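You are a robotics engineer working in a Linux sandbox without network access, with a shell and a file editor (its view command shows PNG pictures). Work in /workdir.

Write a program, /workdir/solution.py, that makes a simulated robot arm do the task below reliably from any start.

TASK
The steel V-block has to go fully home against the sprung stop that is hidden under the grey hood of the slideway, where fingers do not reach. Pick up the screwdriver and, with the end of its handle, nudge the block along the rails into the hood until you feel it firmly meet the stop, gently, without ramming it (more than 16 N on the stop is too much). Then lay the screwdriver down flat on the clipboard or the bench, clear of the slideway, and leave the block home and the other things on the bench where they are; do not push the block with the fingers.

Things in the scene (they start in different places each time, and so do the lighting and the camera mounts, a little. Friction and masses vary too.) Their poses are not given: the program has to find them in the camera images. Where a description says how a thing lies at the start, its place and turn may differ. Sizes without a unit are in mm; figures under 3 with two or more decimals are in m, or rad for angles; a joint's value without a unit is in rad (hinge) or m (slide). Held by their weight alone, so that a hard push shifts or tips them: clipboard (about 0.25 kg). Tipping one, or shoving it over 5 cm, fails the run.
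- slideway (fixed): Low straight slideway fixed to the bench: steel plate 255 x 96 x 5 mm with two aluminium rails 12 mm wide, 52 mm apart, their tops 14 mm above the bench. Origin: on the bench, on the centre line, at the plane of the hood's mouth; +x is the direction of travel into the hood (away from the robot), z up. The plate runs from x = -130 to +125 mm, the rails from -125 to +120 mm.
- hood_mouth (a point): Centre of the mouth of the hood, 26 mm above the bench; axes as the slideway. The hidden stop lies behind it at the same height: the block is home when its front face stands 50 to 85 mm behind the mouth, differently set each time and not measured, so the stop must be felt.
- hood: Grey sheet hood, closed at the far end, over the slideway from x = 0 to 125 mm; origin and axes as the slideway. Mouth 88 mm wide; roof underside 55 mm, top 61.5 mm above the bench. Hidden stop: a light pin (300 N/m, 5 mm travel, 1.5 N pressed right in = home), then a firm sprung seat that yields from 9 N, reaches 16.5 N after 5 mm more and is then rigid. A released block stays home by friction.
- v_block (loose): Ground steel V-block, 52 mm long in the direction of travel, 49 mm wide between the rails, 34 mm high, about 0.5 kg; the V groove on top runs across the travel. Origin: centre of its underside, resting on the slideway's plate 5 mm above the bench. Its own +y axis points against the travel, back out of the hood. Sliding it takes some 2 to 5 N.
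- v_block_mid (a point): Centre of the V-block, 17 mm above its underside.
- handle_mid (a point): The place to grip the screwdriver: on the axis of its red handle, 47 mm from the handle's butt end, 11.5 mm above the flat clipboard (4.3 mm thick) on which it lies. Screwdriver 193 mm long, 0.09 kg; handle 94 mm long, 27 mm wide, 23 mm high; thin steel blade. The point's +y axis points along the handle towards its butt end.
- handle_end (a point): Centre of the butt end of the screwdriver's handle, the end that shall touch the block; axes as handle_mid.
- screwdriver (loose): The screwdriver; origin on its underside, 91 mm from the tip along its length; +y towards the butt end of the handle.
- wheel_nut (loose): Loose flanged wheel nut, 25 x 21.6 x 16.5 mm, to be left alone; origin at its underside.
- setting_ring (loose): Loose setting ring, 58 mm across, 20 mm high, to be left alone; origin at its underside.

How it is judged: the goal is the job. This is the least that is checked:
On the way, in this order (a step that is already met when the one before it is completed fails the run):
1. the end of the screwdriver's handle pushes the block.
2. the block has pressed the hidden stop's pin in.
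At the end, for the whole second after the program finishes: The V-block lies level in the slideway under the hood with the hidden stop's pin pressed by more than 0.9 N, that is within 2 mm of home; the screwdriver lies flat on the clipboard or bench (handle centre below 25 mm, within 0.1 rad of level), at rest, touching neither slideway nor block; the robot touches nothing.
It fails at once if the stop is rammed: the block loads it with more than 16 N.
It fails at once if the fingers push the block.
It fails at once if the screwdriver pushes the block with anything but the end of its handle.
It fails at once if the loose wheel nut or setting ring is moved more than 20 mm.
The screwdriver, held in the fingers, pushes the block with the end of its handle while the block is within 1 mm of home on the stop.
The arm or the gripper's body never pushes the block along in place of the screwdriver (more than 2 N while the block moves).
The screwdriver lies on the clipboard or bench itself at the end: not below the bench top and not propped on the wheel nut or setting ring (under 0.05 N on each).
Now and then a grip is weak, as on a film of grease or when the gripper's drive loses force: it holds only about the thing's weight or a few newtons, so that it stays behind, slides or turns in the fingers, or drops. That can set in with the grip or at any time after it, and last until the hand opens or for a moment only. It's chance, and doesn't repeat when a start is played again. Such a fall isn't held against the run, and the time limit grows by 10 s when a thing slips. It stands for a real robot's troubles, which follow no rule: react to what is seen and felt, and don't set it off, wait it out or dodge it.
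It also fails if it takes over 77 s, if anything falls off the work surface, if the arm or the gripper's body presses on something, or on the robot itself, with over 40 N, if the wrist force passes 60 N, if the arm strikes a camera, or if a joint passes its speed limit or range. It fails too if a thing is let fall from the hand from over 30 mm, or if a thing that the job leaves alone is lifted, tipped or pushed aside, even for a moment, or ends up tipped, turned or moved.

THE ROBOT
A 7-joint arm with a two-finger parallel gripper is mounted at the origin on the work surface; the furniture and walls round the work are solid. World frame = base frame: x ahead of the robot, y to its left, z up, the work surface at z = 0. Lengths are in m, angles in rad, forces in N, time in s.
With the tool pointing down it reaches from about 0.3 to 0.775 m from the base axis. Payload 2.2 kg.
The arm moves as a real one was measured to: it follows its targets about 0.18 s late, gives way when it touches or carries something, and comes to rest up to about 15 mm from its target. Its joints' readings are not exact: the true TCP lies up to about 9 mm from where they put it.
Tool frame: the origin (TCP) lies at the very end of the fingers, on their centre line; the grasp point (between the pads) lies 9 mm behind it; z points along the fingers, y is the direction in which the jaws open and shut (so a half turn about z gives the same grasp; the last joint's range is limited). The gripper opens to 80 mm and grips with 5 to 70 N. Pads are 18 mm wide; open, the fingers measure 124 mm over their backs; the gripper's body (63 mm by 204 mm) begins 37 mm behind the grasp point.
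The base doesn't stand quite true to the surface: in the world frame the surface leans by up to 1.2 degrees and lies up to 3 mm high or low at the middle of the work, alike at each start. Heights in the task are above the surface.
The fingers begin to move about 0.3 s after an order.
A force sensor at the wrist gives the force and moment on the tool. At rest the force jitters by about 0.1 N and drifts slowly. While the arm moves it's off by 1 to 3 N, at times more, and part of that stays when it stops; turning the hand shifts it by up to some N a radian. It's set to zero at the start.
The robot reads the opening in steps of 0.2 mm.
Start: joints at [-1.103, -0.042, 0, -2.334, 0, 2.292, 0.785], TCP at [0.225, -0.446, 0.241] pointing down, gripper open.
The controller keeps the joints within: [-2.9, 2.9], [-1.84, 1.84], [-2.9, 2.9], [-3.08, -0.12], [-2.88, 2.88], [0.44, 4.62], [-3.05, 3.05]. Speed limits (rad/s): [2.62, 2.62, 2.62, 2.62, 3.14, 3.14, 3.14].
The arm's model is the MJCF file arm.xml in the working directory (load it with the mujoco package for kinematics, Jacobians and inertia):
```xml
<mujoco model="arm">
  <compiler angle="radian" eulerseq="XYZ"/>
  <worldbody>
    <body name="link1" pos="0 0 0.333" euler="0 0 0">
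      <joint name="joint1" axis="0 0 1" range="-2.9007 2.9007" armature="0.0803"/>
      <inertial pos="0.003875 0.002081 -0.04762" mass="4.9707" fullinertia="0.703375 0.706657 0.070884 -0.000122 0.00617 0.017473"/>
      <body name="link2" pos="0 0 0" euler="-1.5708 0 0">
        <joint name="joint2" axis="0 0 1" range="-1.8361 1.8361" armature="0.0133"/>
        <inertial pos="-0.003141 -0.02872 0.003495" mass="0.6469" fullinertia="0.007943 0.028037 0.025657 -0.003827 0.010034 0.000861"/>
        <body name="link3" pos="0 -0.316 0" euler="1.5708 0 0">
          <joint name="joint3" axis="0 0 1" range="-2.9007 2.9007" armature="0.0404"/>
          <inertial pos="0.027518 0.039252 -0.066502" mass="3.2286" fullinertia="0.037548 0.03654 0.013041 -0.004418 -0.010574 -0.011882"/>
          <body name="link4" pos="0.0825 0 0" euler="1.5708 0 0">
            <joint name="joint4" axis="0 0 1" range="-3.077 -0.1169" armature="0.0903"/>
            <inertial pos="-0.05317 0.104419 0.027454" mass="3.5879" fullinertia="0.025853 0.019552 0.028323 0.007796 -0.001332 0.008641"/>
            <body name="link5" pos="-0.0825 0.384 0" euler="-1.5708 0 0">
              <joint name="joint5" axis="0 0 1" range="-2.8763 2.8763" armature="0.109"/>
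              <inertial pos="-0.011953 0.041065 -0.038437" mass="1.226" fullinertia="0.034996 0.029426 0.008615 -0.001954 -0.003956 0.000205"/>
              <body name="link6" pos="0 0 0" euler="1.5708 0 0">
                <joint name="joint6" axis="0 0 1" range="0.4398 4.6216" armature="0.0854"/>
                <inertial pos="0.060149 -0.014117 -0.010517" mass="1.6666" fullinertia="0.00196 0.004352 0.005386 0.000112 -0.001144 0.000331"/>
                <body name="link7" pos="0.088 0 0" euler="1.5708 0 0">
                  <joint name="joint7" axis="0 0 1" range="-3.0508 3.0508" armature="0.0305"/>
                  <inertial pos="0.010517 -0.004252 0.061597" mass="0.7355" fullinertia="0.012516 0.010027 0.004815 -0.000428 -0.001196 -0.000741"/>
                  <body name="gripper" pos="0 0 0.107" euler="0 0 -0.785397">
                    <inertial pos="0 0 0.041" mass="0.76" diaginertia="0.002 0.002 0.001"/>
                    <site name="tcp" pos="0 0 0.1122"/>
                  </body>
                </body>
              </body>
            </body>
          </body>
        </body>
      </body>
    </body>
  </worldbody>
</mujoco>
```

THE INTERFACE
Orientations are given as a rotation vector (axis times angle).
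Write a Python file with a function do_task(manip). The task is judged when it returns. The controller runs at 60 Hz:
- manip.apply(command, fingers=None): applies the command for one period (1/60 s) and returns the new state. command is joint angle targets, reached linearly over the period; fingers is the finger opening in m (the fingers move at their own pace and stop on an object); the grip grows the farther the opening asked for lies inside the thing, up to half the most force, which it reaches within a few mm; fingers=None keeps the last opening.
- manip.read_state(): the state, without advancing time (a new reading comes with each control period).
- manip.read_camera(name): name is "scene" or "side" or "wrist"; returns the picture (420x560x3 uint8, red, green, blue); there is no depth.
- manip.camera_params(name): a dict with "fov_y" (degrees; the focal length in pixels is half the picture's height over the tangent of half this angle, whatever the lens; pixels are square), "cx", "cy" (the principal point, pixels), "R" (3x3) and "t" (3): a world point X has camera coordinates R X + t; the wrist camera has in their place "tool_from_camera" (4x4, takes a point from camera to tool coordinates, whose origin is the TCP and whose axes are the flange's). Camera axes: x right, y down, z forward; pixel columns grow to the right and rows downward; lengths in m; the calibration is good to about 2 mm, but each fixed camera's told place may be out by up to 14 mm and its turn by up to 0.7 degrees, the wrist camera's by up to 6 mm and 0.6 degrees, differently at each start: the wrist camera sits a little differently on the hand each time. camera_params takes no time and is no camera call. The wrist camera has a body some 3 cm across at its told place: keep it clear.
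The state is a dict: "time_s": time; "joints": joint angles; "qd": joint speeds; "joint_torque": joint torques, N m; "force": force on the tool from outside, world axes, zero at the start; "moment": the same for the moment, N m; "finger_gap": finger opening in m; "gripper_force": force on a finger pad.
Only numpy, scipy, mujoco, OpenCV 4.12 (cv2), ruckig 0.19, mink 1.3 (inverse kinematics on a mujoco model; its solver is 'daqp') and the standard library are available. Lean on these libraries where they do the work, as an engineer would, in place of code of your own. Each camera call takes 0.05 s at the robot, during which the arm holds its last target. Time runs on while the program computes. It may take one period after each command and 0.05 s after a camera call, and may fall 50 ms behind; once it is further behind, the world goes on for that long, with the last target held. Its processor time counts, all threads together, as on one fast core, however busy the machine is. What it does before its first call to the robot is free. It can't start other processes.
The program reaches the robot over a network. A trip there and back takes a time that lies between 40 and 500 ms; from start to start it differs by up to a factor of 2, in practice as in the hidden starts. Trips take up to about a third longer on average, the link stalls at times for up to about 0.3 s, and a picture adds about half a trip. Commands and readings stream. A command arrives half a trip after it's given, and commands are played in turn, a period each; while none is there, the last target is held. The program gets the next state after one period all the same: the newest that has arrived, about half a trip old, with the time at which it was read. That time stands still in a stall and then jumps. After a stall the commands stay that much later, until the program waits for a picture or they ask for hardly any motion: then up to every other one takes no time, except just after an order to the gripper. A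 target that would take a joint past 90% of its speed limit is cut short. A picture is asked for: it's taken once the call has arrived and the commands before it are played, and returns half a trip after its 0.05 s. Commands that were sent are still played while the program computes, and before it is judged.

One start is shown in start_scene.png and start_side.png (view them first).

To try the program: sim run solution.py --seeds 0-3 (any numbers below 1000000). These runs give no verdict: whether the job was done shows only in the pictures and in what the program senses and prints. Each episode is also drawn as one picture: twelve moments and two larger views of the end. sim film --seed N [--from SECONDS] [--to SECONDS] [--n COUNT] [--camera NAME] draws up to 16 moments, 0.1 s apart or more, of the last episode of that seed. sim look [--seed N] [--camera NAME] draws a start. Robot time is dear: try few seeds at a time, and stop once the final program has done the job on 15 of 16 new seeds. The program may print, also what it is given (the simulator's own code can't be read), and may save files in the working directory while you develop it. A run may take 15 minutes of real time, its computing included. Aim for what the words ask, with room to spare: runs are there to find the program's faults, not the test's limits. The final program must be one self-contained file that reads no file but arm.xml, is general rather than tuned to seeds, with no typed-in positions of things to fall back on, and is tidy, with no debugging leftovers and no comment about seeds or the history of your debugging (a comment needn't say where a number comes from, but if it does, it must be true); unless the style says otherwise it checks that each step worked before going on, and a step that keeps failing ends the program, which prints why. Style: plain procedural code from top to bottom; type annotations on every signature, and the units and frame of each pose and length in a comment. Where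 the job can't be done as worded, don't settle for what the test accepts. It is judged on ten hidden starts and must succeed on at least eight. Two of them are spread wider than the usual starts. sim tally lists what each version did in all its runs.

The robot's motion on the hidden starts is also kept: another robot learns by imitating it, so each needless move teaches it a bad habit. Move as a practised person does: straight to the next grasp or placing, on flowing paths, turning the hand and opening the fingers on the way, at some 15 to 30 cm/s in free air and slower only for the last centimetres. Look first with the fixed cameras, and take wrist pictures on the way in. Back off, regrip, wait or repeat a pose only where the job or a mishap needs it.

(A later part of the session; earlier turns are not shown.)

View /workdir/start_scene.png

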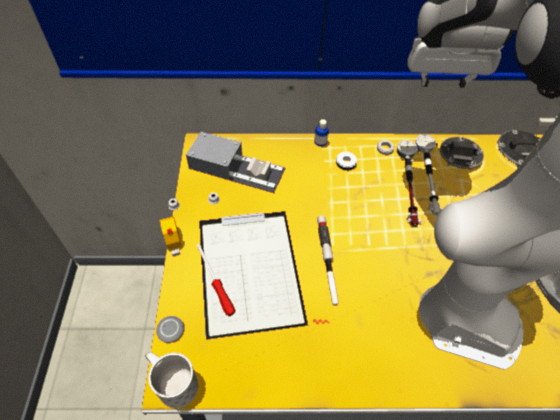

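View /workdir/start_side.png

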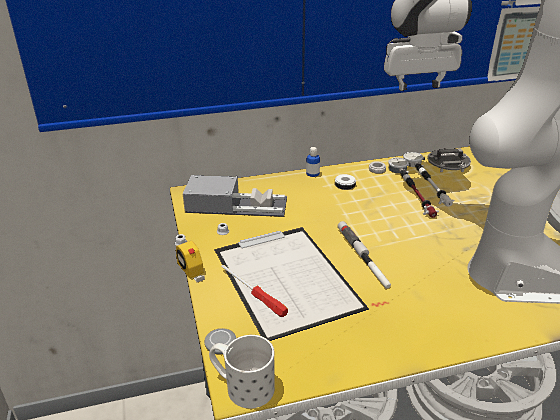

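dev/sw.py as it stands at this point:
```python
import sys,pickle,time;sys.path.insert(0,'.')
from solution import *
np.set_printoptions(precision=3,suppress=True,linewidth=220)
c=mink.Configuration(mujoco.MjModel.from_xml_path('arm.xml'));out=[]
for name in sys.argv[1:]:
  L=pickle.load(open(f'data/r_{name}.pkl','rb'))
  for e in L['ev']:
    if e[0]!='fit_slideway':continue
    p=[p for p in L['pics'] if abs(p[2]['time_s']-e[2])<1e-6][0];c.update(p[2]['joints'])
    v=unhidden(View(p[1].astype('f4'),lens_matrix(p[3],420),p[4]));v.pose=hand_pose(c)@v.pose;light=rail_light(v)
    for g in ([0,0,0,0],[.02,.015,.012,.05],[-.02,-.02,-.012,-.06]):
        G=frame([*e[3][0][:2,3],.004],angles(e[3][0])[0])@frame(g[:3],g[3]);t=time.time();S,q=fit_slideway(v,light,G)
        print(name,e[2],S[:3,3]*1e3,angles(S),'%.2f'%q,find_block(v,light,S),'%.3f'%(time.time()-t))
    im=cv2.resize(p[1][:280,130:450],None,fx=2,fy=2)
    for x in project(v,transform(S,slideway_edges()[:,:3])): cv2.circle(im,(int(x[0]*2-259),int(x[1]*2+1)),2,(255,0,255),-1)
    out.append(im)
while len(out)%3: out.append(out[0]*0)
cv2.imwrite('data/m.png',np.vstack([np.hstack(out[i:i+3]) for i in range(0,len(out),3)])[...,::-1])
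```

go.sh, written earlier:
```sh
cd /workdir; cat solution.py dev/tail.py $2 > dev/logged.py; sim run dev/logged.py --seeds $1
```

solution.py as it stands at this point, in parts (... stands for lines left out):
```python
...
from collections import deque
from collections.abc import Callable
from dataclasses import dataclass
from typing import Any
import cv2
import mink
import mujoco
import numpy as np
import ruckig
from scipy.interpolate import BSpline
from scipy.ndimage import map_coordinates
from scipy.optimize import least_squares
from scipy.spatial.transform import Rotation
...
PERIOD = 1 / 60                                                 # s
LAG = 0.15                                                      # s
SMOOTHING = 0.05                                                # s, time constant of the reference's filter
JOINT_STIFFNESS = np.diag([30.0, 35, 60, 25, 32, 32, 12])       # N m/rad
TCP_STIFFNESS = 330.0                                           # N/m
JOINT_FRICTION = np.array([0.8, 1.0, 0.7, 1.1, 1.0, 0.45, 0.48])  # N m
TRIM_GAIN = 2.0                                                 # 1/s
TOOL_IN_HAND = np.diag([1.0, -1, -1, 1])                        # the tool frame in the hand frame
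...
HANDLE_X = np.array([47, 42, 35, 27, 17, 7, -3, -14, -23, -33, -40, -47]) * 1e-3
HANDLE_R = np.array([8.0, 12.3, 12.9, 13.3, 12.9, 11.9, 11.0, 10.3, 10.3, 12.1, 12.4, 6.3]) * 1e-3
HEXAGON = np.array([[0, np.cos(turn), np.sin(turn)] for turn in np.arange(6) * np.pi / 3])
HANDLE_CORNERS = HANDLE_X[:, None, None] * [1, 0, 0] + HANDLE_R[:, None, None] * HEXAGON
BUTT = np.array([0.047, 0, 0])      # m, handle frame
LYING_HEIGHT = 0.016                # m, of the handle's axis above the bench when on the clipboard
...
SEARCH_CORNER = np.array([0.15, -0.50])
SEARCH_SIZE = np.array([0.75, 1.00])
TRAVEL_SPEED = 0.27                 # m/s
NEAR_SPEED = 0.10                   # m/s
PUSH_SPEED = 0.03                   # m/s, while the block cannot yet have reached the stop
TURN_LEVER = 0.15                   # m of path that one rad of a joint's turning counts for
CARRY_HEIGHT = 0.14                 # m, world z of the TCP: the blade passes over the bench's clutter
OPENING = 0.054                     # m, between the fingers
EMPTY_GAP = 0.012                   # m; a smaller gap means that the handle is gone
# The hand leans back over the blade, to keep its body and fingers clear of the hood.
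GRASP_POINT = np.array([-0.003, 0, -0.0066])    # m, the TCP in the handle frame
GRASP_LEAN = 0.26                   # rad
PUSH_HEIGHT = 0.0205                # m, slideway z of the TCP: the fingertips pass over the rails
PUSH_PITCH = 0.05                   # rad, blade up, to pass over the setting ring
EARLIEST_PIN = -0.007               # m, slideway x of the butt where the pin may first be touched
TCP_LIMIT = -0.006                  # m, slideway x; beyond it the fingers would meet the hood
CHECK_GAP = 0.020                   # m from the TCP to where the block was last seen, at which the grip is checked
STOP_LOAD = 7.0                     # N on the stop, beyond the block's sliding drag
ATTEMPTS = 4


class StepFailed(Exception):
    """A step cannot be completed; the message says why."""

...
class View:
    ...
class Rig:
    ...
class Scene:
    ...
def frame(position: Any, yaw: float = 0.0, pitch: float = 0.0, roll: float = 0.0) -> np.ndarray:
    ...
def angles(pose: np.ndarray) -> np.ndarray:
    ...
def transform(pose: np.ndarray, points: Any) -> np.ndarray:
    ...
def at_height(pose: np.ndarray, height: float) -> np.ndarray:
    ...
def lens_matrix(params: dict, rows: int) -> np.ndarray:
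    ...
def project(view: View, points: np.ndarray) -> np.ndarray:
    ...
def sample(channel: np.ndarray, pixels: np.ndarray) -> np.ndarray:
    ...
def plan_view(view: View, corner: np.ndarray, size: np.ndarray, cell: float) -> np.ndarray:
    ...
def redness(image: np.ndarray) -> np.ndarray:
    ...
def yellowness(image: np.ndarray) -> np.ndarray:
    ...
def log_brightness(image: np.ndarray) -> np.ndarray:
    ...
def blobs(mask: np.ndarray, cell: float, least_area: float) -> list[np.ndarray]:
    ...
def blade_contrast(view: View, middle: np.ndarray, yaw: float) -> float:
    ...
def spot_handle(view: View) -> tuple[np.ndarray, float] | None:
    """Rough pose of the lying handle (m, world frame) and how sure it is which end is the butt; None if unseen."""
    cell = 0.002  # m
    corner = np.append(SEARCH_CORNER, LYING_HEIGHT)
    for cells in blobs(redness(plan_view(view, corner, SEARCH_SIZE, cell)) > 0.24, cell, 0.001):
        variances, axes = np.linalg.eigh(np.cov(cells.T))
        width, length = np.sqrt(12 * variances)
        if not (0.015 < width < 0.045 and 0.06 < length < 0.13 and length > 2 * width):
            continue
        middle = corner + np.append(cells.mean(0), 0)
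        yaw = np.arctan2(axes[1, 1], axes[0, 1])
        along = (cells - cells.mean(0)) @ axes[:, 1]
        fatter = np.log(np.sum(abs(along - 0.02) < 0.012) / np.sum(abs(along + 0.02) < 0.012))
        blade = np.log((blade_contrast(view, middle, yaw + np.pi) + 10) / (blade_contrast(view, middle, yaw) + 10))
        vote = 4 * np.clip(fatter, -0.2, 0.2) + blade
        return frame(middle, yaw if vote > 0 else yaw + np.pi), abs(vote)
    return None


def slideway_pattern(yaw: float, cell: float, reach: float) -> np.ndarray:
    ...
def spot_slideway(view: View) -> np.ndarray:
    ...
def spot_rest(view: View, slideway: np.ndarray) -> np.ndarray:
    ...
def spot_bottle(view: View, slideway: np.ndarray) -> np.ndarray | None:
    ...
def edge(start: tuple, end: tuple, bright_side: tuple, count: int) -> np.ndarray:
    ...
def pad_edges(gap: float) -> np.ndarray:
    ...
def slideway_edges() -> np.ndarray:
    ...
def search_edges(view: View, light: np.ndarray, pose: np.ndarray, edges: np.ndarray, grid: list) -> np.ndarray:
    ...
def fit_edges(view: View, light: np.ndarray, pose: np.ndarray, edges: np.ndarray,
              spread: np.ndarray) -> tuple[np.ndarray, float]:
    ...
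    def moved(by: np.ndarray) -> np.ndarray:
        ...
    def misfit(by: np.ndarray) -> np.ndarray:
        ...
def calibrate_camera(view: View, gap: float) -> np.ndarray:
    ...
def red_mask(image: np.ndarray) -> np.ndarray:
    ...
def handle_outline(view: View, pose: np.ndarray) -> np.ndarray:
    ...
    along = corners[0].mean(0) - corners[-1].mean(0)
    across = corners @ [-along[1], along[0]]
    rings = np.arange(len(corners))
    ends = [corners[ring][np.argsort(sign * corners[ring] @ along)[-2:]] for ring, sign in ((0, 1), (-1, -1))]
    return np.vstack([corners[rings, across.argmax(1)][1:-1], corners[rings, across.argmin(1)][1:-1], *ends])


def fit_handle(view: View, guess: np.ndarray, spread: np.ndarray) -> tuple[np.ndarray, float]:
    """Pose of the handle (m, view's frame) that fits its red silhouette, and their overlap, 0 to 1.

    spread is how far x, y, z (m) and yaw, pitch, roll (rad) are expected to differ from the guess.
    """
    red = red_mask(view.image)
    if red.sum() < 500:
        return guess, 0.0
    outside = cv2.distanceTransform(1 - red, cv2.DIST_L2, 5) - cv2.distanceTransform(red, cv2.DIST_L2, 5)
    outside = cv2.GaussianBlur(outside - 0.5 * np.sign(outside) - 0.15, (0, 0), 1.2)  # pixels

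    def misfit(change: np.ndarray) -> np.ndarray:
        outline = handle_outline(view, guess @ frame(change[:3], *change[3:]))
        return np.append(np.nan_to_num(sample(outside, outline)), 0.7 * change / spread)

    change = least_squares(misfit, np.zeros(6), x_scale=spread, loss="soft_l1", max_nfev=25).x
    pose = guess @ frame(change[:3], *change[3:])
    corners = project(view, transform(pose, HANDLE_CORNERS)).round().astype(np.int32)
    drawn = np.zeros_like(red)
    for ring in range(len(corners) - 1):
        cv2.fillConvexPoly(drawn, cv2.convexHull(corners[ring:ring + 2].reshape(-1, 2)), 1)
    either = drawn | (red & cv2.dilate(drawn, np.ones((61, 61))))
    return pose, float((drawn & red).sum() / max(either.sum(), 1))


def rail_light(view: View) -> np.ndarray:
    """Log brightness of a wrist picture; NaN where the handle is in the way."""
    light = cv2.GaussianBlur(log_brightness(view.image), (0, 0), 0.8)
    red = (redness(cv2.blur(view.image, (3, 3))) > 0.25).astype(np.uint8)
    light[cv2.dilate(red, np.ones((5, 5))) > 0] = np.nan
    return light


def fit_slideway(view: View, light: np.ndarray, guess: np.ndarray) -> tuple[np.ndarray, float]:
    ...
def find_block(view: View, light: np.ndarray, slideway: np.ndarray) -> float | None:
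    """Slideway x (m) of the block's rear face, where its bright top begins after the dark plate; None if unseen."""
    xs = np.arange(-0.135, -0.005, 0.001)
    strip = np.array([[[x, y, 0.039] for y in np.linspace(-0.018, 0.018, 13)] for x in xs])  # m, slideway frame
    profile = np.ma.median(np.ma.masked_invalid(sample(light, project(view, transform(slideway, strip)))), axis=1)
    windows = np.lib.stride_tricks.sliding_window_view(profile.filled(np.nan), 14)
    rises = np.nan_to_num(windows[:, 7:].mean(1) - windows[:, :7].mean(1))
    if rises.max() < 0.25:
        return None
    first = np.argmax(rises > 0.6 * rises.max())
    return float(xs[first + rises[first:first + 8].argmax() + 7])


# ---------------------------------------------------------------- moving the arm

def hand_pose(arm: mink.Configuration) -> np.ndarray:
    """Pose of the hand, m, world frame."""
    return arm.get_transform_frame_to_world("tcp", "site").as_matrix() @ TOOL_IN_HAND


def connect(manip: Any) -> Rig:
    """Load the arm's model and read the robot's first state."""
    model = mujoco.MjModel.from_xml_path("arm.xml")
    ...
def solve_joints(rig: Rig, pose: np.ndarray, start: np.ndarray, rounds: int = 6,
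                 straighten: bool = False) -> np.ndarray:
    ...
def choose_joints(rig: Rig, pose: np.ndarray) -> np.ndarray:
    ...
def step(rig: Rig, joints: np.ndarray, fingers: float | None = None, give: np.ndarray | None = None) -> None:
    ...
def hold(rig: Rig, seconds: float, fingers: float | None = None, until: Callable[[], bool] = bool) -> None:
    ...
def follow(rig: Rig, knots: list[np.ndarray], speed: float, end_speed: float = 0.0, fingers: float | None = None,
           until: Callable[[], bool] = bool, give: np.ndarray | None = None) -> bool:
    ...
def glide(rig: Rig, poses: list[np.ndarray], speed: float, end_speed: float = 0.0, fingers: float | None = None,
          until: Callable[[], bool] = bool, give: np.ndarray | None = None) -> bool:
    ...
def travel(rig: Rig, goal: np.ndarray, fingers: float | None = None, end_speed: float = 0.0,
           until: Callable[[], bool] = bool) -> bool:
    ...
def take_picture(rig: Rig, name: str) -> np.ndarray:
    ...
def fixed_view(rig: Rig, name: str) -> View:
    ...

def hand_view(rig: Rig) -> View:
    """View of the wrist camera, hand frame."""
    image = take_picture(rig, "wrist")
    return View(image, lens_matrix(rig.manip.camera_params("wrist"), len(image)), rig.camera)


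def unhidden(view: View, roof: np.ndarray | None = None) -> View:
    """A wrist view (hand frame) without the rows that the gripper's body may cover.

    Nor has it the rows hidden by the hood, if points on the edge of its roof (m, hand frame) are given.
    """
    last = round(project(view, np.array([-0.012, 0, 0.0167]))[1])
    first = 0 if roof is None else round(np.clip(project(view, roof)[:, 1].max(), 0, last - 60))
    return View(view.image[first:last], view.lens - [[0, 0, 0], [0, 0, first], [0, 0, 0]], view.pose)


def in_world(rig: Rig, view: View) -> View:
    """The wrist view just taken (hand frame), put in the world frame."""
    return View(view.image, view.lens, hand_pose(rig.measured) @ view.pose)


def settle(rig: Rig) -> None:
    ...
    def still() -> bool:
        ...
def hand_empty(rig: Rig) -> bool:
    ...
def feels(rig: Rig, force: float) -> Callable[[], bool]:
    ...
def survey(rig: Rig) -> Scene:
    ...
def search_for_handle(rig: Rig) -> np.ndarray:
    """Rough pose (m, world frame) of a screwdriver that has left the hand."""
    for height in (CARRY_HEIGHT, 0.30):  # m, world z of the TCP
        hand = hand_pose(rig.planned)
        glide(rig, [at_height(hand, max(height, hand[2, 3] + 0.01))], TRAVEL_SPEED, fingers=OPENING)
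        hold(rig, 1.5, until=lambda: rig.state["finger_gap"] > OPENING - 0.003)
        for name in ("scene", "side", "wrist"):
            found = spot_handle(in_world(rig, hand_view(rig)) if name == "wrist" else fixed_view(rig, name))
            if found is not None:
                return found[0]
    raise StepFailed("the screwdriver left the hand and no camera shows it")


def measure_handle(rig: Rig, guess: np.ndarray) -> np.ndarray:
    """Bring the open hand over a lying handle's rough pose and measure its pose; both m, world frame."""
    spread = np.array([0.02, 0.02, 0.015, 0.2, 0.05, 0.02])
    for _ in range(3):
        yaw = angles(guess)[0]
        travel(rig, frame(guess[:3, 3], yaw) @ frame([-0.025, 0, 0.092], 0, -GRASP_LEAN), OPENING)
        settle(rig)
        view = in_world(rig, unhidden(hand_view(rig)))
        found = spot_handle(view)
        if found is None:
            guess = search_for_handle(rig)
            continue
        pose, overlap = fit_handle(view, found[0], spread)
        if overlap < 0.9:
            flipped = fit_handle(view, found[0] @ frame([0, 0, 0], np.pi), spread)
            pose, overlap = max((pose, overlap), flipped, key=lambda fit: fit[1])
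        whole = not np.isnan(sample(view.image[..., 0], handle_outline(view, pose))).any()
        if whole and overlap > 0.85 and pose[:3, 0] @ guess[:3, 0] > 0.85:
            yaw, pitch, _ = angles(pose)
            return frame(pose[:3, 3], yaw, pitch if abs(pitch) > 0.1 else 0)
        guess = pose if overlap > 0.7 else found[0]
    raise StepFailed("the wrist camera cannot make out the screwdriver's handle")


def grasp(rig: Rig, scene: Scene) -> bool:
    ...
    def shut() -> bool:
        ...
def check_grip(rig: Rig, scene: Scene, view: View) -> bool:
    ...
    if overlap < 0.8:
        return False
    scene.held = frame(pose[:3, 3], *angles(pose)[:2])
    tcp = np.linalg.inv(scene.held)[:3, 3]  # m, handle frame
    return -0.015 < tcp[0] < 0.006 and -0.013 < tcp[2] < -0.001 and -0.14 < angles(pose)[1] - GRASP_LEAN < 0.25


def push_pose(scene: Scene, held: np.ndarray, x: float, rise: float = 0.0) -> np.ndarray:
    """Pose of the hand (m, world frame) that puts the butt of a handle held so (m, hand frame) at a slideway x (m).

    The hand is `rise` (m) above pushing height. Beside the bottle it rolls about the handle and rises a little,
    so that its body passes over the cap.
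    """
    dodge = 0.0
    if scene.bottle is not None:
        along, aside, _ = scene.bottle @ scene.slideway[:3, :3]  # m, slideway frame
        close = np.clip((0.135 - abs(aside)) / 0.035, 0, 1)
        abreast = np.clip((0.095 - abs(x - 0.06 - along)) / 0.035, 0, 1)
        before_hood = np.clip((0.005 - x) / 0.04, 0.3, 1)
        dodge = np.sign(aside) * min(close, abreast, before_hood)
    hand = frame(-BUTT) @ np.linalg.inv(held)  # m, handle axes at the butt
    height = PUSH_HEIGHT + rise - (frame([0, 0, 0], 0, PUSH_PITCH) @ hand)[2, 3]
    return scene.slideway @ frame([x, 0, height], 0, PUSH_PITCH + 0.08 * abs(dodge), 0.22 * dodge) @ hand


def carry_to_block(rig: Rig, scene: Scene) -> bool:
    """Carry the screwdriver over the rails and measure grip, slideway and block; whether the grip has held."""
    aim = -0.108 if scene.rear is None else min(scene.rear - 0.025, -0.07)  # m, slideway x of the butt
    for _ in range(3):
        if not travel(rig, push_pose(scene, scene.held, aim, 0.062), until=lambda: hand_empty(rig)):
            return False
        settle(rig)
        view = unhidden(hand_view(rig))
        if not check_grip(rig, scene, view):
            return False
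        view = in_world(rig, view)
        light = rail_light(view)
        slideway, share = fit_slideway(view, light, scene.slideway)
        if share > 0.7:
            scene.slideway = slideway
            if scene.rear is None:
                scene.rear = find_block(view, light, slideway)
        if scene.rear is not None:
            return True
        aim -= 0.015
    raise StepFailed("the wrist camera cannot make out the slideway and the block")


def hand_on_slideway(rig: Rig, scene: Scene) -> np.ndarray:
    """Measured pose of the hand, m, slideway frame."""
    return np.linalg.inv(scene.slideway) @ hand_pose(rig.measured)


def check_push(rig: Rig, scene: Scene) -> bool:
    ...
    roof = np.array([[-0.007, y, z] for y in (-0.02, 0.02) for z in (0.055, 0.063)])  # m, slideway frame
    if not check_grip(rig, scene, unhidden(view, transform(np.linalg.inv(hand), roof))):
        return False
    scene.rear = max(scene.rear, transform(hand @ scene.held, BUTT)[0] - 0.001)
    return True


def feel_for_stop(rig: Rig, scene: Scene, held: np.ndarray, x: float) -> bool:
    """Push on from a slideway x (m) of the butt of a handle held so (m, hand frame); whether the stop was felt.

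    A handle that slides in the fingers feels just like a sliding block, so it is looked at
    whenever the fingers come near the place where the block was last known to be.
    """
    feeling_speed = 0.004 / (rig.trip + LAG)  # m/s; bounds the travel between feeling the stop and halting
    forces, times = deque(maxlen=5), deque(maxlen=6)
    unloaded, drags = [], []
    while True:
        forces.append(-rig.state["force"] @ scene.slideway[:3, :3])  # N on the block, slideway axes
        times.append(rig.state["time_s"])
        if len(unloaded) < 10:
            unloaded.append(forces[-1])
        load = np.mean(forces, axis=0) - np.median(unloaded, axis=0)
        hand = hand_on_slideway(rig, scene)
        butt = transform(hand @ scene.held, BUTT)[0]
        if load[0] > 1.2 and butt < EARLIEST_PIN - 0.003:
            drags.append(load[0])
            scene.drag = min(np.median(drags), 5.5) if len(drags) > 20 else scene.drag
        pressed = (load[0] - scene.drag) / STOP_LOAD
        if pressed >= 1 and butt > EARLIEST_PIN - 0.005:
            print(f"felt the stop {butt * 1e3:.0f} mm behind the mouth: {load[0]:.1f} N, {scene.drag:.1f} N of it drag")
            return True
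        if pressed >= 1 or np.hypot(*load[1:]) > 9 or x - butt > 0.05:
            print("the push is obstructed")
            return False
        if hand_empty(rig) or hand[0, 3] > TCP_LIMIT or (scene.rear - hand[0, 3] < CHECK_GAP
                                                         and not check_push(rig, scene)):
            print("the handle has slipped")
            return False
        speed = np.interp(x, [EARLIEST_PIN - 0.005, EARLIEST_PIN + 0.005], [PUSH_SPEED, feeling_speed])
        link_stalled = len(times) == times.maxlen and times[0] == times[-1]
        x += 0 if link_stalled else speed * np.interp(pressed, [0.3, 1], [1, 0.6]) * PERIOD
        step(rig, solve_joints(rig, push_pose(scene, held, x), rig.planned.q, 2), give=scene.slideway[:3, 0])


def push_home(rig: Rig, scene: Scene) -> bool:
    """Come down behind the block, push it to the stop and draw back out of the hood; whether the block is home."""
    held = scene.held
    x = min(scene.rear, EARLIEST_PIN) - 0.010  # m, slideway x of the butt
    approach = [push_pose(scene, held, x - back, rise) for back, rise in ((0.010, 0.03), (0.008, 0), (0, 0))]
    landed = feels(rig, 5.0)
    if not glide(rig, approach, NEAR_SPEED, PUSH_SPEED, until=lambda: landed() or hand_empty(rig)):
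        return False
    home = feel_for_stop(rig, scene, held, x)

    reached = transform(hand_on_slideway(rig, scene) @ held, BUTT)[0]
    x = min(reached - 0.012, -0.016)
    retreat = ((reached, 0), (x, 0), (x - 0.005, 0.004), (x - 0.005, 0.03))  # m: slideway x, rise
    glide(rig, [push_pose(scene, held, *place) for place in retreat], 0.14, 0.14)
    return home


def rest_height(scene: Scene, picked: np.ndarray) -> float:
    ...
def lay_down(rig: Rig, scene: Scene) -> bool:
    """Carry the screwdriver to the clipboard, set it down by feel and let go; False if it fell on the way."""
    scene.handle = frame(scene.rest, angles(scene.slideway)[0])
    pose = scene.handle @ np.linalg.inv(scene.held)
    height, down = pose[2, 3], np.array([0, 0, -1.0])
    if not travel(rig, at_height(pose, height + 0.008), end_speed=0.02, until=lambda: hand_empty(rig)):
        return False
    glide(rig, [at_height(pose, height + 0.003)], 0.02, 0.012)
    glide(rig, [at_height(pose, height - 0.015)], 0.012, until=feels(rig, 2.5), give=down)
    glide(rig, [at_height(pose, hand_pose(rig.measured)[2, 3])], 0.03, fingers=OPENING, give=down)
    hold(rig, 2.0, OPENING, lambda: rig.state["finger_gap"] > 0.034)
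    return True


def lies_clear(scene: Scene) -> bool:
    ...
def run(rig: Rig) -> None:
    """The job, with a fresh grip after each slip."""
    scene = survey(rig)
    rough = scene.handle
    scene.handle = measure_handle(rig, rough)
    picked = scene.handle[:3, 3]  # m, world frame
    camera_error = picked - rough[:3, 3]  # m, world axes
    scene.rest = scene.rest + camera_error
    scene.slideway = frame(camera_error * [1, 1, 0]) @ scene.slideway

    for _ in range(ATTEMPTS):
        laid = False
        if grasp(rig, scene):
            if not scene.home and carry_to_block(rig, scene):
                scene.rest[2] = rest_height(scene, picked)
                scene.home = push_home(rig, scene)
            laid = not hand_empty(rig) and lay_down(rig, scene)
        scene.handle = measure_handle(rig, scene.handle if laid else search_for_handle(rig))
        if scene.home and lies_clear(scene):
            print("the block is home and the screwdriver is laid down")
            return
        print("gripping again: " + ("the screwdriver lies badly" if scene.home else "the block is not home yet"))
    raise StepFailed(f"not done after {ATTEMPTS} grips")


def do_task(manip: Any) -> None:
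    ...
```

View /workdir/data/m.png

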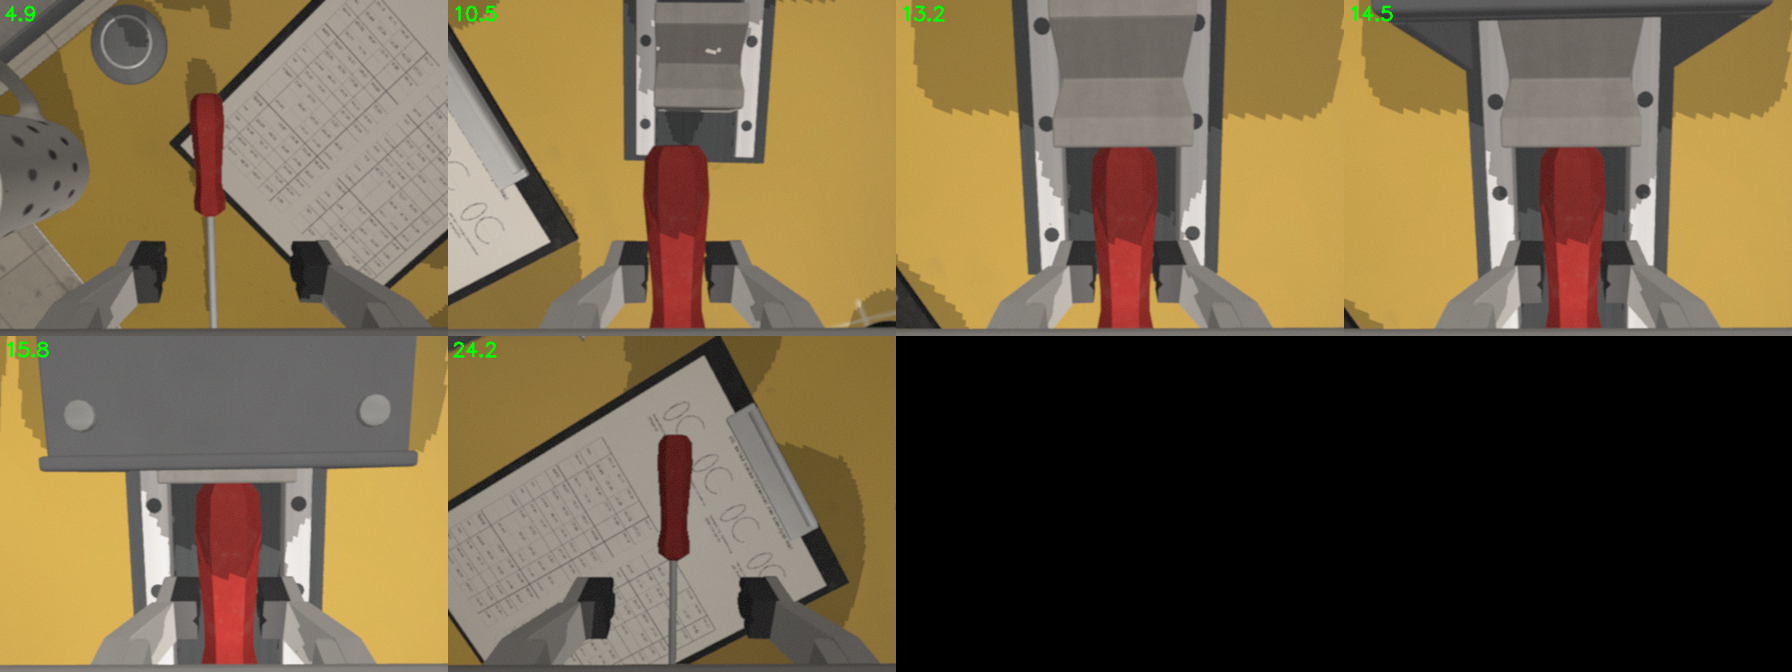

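```bash
cd /workdir; python - <<'E'
s=open('solution.py').read()
def rep(a,b,new):
    global s
    i=s.index(a);j=s.index(b,i);s=s[:i]+new+s[j:]
def sub(a,b):
    global s
    assert a in s,a
    s=s.replace(a,b)
sub("CHECK_GAP = 0.020                   # m from the TCP to where the block was last seen, at which the grip is checked\n",
"FINGER_MARGIN = 0.014               # m that the TCP's reference stays behind where the block was last known to be\nOUT_OF_REACH = 0.007                # m, slideway x beyond which the fingers cannot reach the block\n")
sub("0.06 < length < 0.13 and length > 2 * width","0.05 < length < 0.13 and length > 1.8 * width")
sub('''def fit_handle(view: View, guess: np.ndarray, spread: np.ndarray) -> tuple[np.ndarray, float]:
    """Pose of the handle (m, view's frame) that fits its red silhouette, and their overlap, 0 to 1.

    spread is how far x, y, z (m) and yaw, pitch, roll (rad) are expected to differ from the guess.
    """
    red = red_mask(view.image)
    if red.sum() < 500:
        return guess, 0.0
''','''def hood_mask(view: View, slideway: np.ndarray) -> np.ndarray:
    """Pixels covered by the hood's roof, for a pose of the slideway (m, view's frame)."""
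    roof = [[x, y, z] for x in (-0.007, 0.125) for y in (-0.05, 0.05) for z in (0.055, 0.063)]  # m, slideway frame
    corners = np.clip(project(view, transform(slideway, roof)), -1e4, 1e4).astype(np.int32)
    return cv2.fillConvexPoly(np.zeros(view.image.shape[:2], np.uint8), cv2.convexHull(corners), 1)


def fit_handle(view: View, hidden: np.ndarray, guesses: list[np.ndarray],
               spread: np.ndarray) -> tuple[np.ndarray, float]:
    """Pose of the handle (m, view's frame) that fits its red silhouette, and their overlap, 0 to 1.

    Hidden pixels are ignored. The guesses are tried in turn until one leads to a close fit;
    spread is how far x, y, z (m) and yaw, pitch, roll (rad) are expected to differ from them.
    """
    red = red_mask(view.image)
    best = (guesses[0], 0.0)
    if red.sum() < 500:
        return best
''')
rep("\n    def misfit(change: np.ndarray) -> np.ndarray:\n        outline","def rail_light",'''    outside[hidden > 0] = np.nan

    def misfit(change: np.ndarray, guess: np.ndarray) -> np.ndarray:
        outline = handle_outline(view, guess @ frame(change[:3], *change[3:]))
        return np.append(np.nan_to_num(sample(outside, outline)), 0.7 * change / spread)

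    for guess in guesses:
        change = least_squares(misfit, np.zeros(6), args=(guess,), x_scale=spread, loss="soft_l1", max_nfev=25).x
        pose = guess @ frame(change[:3], *change[3:])
        corners = project(view, transform(pose, HANDLE_CORNERS)).round().astype(np.int32)
        drawn = np.zeros_like(red)
        for ring in range(len(corners) - 1):
            cv2.fillConvexPoly(drawn, cv2.convexHull(corners[ring:ring + 2].reshape(-1, 2)), 1)
        either = (drawn | (red & cv2.dilate(drawn, np.ones((61, 61))))) & (1 - hidden)
        best = max(best, (pose, float((drawn & red & either).sum() / max(either.sum(), 1))), key=lambda fit: fit[1])
        if best[1] > 0.92:
            break
    return best


''')
rep("def unhidden","def in_world",'''def above_palm(view: View) -> View:
    """A wrist view (hand frame) without its lowest rows, which the gripper's body may cover."""
    last_row = project(view, np.array([-0.012, 0, 0.0167]))[1]
    return View(view.image[:round(last_row)], view.lens, view.pose)


''')
rep("    xs = np.arange(-0.135","\n\n\n# ---------------------------------------------------------------- moving",'''    xs = np.arange(-0.135, -0.005, 0.001)

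    def strip(ys: Any, z: float) -> np.ndarray:
        points = np.array([[[x, y, z] for y in ys] for x in xs])  # m, slideway frame
        return np.ma.masked_invalid(sample(light, project(view, transform(slideway, points))))

    profile = np.ma.median(strip(np.linspace(-0.018, 0.018, 13), 0.039), axis=1).filled(np.nan)
    windows = np.lib.stride_tricks.sliding_window_view(profile, 14)
    rises = np.nan_to_num(windows[:, 7:].mean(1) - windows[:, :7].mean(1))
    first = np.argmax(rises > 0.6 * rises.max())
    edge_index = first + rises[first:first + 8].argmax()
    plate = np.percentile(strip((-0.043, 0.043), 0.005).compressed(), 85)
    if rises.max() < 0.25 or np.nanmedian(profile[:edge_index + 5]) > plate + 0.25:
        return None
    return float(xs[edge_index + 7])''')
sub('for name in ("scene", "side", "wrist"):','for name in ("wrist", "scene", "side"):')
rep("def measure_handle","def push_pose",'''def measure_handle(rig: Rig, scene: Scene, guess: np.ndarray) -> np.ndarray:
    """Bring the open hand over a lying handle's rough pose and measure its pose; both m, world frame."""
    spread = np.array([0.02, 0.02, 0.015, 0.2, 0.05, 0.02])
    for least_overlap in (0.88, 0.85, 0.75):
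        travel(rig, frame(guess[:3, 3], angles(guess)[0]) @ frame([-0.025, 0, 0.092], 0, -GRASP_LEAN), OPENING)
        settle(rig)
        view = in_world(rig, above_palm(hand_view(rig)))
        found = spot_handle(view)
        start = guess if found is None else found[0]
        guesses = [start @ frame([0, 0, rise], yaw, pitch)
                   for rise, pitch in ((0, 0), (0.015, -0.2), (0.015, 0.2)) for yaw in (0, np.pi)]
        pose, overlap = fit_handle(view, hood_mask(view, scene.slideway), guesses, spread)
        whole = not np.isnan(sample(view.image[..., 0], handle_outline(view, pose))).any()
        if whole and overlap > least_overlap and pose[:3, 0] @ guess[:3, 0] > 0.85:
            yaw, pitch, _ = angles(pose)
            return frame(pose[:3, 3], yaw, pitch if abs(pitch) > 0.1 else 0)
        guess = pose if overlap > 0.7 else search_for_handle(rig) if found is None else start
    raise StepFailed("the wrist camera cannot make out the screwdriver's handle")


def hand_on_slideway(rig: Rig, scene: Scene) -> np.ndarray:
    """Measured pose of the hand, m, slideway frame."""
    return np.linalg.inv(scene.slideway) @ hand_pose(rig.measured)


def close_fingers(rig: Rig) -> None:
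    """Close the fingers with full force and wait for them to stop."""
    gaps = {}  # m, by the time of the reading

    def stopped() -> bool:
        gaps[rig.state["time_s"]] = rig.state["finger_gap"]
        latest = list(gaps.values())[-6:]
        return len(latest) == 6 and latest[0] < 0.032 and latest[0] - latest[-1] < 0.0003

    hold(rig, 2.5, 0.0, stopped)


def grasp(rig: Rig, scene: Scene) -> bool:
    """Come down on the measured handle and grip it; whether the fingers hold it."""
    scene.held = np.linalg.inv(frame(GRASP_POINT, 0, -GRASP_LEAN))
    pose = scene.handle @ np.linalg.inv(scene.held)
    landed = feels(rig, 5.0)
    if not (glide(rig, [pose @ frame([0, 0, 0.055]), pose @ frame([0, 0, 0.02])], TRAVEL_SPEED, 0.06, until=landed)
            and glide(rig, [pose], 0.06, until=landed)):
        glide(rig, [at_height(pose, hand_pose(rig.measured)[2, 3])], NEAR_SPEED)
    close_fingers(rig)
    if not hand_empty(rig) and rig.state["gripper_force"] < 12:
        print("the grip is weak: closing afresh")
        hold(rig, 2.0, OPENING, lambda: rig.state["finger_gap"] > 0.034)
        close_fingers(rig)
    if not EMPTY_GAP < rig.state["finger_gap"] < 0.032:
        return False

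    butt = transform(hand_on_slideway(rig, scene) @ scene.held, BUTT)  # m, slideway frame
    if -0.012 < butt[0] < 0.05 and abs(butt[1]) < 0.044:
        out_of_hood = scene.slideway[:3, :3] @ [-0.016 - butt[0], 0, 0.006]  # m, world axes
        glide(rig, [frame(out_of_hood) @ hand_pose(rig.planned)], NEAR_SPEED)
    return True


def check_grip(rig: Rig, scene: Scene, view: View) -> bool:
    """Measure the handle in a wrist view (hand frame); whether it still sits well enough to push with."""
    if hand_empty(rig):
        return False
    hidden = hood_mask(view, np.linalg.inv(hand_on_slideway(rig, scene)))
    guesses = [scene.held @ frame([slide, 0, 0], 0, pitch)
               for slide, pitch in ((0, 0), (-0.015, 0), (-0.03, 0), (0, -0.4), (0, -0.8), (0, 0.4))]
    pose, overlap = fit_handle(view, hidden, guesses, np.array([0.02, 0.002, 0.003, 0.03, 0.15, 0.02]))
    if overlap < 0.8:
        return False
    scene.held = frame(pose[:3, 3], *angles(pose)[:2])
    tcp = np.linalg.inv(scene.held)[:3, 3]  # m, handle frame
    return -0.015 < tcp[0] < 0.006 and -0.013 < tcp[2] < -0.001 and -0.14 < angles(pose)[1] - GRASP_LEAN < 0.25


''')
s=s.replace("unhidden(hand_view","above_palm(hand_view")
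sub("aim = -0.108 if","aim = -0.115 if")
i=s.rindex("def hand_on_slideway");j=s.index("def feel_for_stop");s=s[:i]+s[j:]
sub("    unloaded, drags = [], []\n","    unloaded, drags, checked = [], [], x\n")
rep("        if hand_empty(rig) or hand[0, 3] > TCP_LIMIT","        speed = np.interp",'''        gripped = not hand_empty(rig) and hand[0, 3] < TCP_LIMIT
        tcp = transform(np.linalg.inv(scene.slideway), hand_pose(rig.planned)[:3, 3])
        near = tcp[0] > scene.rear - FINGER_MARGIN or butt > OUT_OF_REACH + 0.003
        if gripped and near and scene.rear < OUT_OF_REACH and x > checked + 0.006:
            gripped, checked = check_grip(rig, scene, above_palm(hand_view(rig))), x
            if gripped:
                scene.rear = max(scene.rear, transform(hand_on_slideway(rig, scene) @ scene.held, BUTT)[0] - 0.001)
        if not gripped:
            print("the handle has slipped")
            return False
''')
sub('''until=lambda: landed() or hand_empty(rig)):
        return False
''','''until=lambda: landed() or hand_empty(rig)):
        print("the way down behind the block is obstructed" if landed() else "the handle has slipped")
        scene.rear -= 0.010
        return False
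''')
sub('''    pose = scene.handle @ np.linalg.inv(scene.held)
    height, down''','''    x, _, z = np.linalg.inv(scene.held)[:3, 3]  # m, the TCP in the handle frame
    pose = scene.handle @ frame([x, 0, np.clip(z, -0.009, -0.003)], 0, -np.clip(angles(scene.held)[1], -0.25, 0.55))
    height, down''')
s=s.replace("measure_handle(rig, rough)","measure_handle(rig, scene, rough)").replace("measure_handle(rig, scene.handle if","measure_handle(rig, scene, scene.handle if")
open('solution.py','w').write(s)
E
sed -i 's/unhidden/above_palm/' dev/sw.py; python dev/sw.py 873641 342962 801245 937176 047598 982327
cat > dev/inject.py <<'E'
# fault injection: open the fingers for a moment at a chosen phase
_plan = _PLAN
_phase = {}
def _mark(n):
    f = globals()[n]
    def g(*a, **k):
        _phase.setdefault(n, len(_L['steps'])); return f(*a, **k)
    globals()[n] = g
for _n in ('carry_to_block', 'push_home', 'lay_down'): _mark(_n)
_ap = _M.apply
def _apply(s, c, f=None):
    name, at, dur, gap = _plan
    if name in _phase:
        k = (len(_L['steps']) - _phase[name]) - int(at * 60)
        if 0 <= k < dur * 60 and f is None: f = gap
        elif k == int(dur * 60) and f is None: f = 0.0
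    return _ap(s, c, f)
_M.apply = _apply
E
cat > dev/inj.sh <<'E'
cd /workdir; (echo "_PLAN = $2"; cat dev/inject.py) > dev/_i.py; bash dev/go.sh $1 dev/_i.py
E
bash dev/inj.sh 4 "('push_home',1.0,30,0.0247)"; bash dev/inj.sh 5 "('push_home',4.0,0.2,0.03)"
```

```text
873641 10.2417 [ 680.241 -143.748    7.674] [ 0.416  0.002 -0.033] 1.00 -0.07999999999999996 0.067
873641 10.2417 [ 680.245 -143.757    7.656] [ 0.416  0.001 -0.033] 1.00 -0.07999999999999996 0.058
873641 10.2417 [ 680.238 -143.741    7.682] [ 0.416  0.001 -0.032] 1.00 -0.07999999999999996 0.058
873641 25.3333 [ 680.073 -142.644    7.346] [ 0.418  0.001 -0.039] 0.93 -0.016999999999999904 0.063
873641 25.3333 [ 680.105 -142.626    7.355] [ 0.418  0.001 -0.04 ] 0.90 -0.016999999999999904 0.060
873641 25.3333 [ 680.1   -142.621    7.397] [ 0.418  0.    -0.039] 0.91 -0.016999999999999904 0.059
342962 9.9083 [ 590.181 -195.526    7.699] [ 0.177 -0.004 -0.024] 0.97 -0.07299999999999995 0.059
342962 9.9083 [ 590.196 -195.528    7.613] [ 0.177 -0.003 -0.022] 0.97 -0.07399999999999995 0.058
342962 9.9083 [ 590.192 -195.518    7.694] [ 0.177 -0.004 -0.024] 0.97 -0.07299999999999995 0.060
801245 10.075 [ 601.144 -199.032    9.045] [ 0.33  -0.001 -0.019] 0.96 -0.07599999999999996 0.059
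801245 10.075 [ 601.142 -199.034    8.903] [ 0.33   0.    -0.019] 0.98 -0.07599999999999996 0.061
801245 10.075 [ 601.146 -199.043    8.867] [ 0.33   0.001 -0.02 ] 0.96 -0.07599999999999996 0.061
937176 10.0667 [ 633.293 -158.017    8.342] [ 0.109 -0.01  -0.044] 0.92 -0.08199999999999996 0.063
937176 10.0667 [ 633.277 -157.999    8.439] [ 0.109 -0.011 -0.043] 0.94 -0.08199999999999996 0.059
937176 10.0667 [ 633.28  -158.037    8.303] [ 0.109 -0.01  -0.044] 0.92 -0.08199999999999996 0.060
047598 9.5917 [ 561.937 -141.82     6.058] [ 0.082 -0.006 -0.029] 0.97 -0.07199999999999995 0.063
047598 9.5917 [ 561.94  -141.833    6.055] [ 0.082 -0.005 -0.03 ] 0.97 -0.07199999999999995 0.058
047598 9.5917 [ 561.954 -141.793    6.034] [ 0.082 -0.005 -0.03 ] 0.96 -0.07199999999999995 0.060
982327 10.4917 [ 664.275 -119.248    9.267] [ 0.149 -0.02  -0.024] 0.95 -0.09599999999999997 0.062
982327 10.4917 [ 664.261 -119.264    9.198] [ 0.149 -0.02  -0.023] 0.95 -0.09599999999999997 0.058
982327 10.4917 [ 664.247 -119.25     9.067] [ 0.149 -0.019 -0.022] 0.95 -0.09599999999999997 0.061
seed 4: ran (24.81 s, 0.51 s of it while the program computed)
  peaks (forces smoothed over 0.04 s; joint_speed as a share of its limit): {'wrist_N': 11.61, 'joint_speed': 0.41}
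  printed:
      0.0-  0.5 survey: Scene(handle=array([ trip 0.11 bottle [-0.04  -0.164  0.052] slide [ 515. -170.    0.] [0.08 0.   0.  ] h [425.5 247.3  16. ] [0.945 0.    0.   ]
      4.8-  4.8 fit_handle: [440.4 243.8  13.6] [ 0.932  0.014 -0.002] 0.959
      4.8-  6.9 grasp: True gap 24.8 F 35
     10.0- 10.0 fit_handle: [2.5 0.2 7.5] [-0.019  0.28  -0.007] 0.970
     10.0- 10.0 check_grip: True gap 24.8 F 35
     10.0- 10.0 fit_slideway: [ 522.7 -174.5    6.7] [ 0.063 -0.006 -0.033] 0.971
     10.0- 10.0 find_block: -0.061
     12.8- 12.8 fit_handle: [2.7 0.2 7.8] [-0.021  0.277  0.   ] 0.976
     12.8- 12.8 check_grip: True gap 25.2 F 19
     13.8- 13.8 fit_handle: [2.6 0.2 7.5] [-0.022  0.284  0.   ] 0.976
     13.8- 13.8 check_grip: True gap 25.2 F 19
     15.4- 15.4 fit_handle: [1.3 0.2 7.4] [-0.024  0.356 -0.001] 0.984
     15.4- 15.4 check_grip: True gap 25.2 F 19
     16.0- 16.0 fit_handle: [1.3 0.2 7.9] [-0.019  0.352  0.002] 0.974
     16.0- 16.0 check_grip: True gap 25.2 F 19
    felt the stop 28 mm behind the mouth: 10.7 N, 3.6 N of it drag
     11.0- 18.1 feel_for_stop: True
     10.0- 18.9 push_home: True
     18.9- 21.9 lay_down: True
     23.4- 23.4 fit_handle: [519.9  82.8  16.7] [ 0.053 -0.017 -0.002] 0.937
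    the block is home and the screwdriver is laid down
    log 090528
seed 4 drawn, picture: /workdir/pics/film_22_4.png
1 run
seed 5: ran (37.2 s, 0.53 s of it while the program computed)
  peaks (forces smoothed over 0.04 s; joint_speed as a share of its limit): {'wrist_N': 15.38, 'joint_speed': 0.3}
  printed:
      0.0-  0.7 survey: Scene(handle=array([ trip 0.12 bottle [-0.146 -0.144  0.052] slide [ 580. -150.    0.] [0.4 0.  0. ] h [505.2 217.5  16. ] [0.85 0.   0.  ]
      4.8-  4.8 fit_handle: [507.5 212.3  14.8] [ 0.811 -0.001 -0.   ] 0.961
      4.8-  6.8 grasp: True gap 24.8 F 35
     10.0- 10.0 fit_handle: [2.1 0.1 6.6] [-0.012  0.271  0.004] 0.969
     10.0- 10.0 check_grip: True gap 24.8 F 35
     10.0- 10.0 fit_slideway: [ 573.2 -155.6    5.6] [ 0.345  0.001 -0.037] 0.985
     10.0- 10.0 find_block: -0.062
     12.6- 12.6 fit_handle: [2.4 0.1 7.2] [-0.013  0.283 -0.001] 0.973
     12.6- 12.6 check_grip: True gap 24.8 F 35
     13.8- 13.8 fit_handle: [2.2 0.1 7.1] [-0.011  0.273  0.001] 0.974
     13.8- 13.8 check_grip: True gap 24.8 F 35
     15.4- 15.4 fit_handle: [-1.1 -1.2 -0.3] [-0.058  0.229 -0.012] 0.969
     15.4- 15.4 check_grip: False gap 18.3 F 30
    the handle has slipped
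     11.0- 15.4 feel_for_stop: False
     10.0- 16.0 push_home: False
     16.0- 18.7 lay_down: True
     20.1- 20.1 fit_handle: [506.   85.1  16.7] [ 0.273 -0.005 -0.001] 0.965
    gripping again: the block is not home yet
     20.1- 22.2 grasp: True gap 24.8 F 35
     24.7- 24.7 fit_handle: [2.8 0.  7.4] [-0.005  0.188 -0.005] 0.978
     24.7- 24.7 check_grip: True gap 24.8 F 35
     24.7- 24.7 fit_slideway: [ 574.8 -154.7    7. ] [ 0.348 -0.002 -0.039] 0.987
     28.6- 28.6 fit_handle: [2.2 0.1 8.3] [0.003 0.256 0.001] 0.971
     28.6- 28.6 check_grip: True gap 24.8 F 35
    felt the stop 18 mm behind the mouth: 10.2 N, 3.2 N of it drag
     25.8- 30.2 feel_for_stop: True
     24.7- 30.9 push_home: True
     30.9- 34.1 lay_down: True
     35.7- 35.7 fit_handle: [520.3  88.6  17.4] [ 0.347  0.018 -0.   ] 0.961
    the block is home and the screwdriver is laid down
    log 303383
seed 5 drawn, picture: /workdir/pics/film_23_5.png
1 run
```

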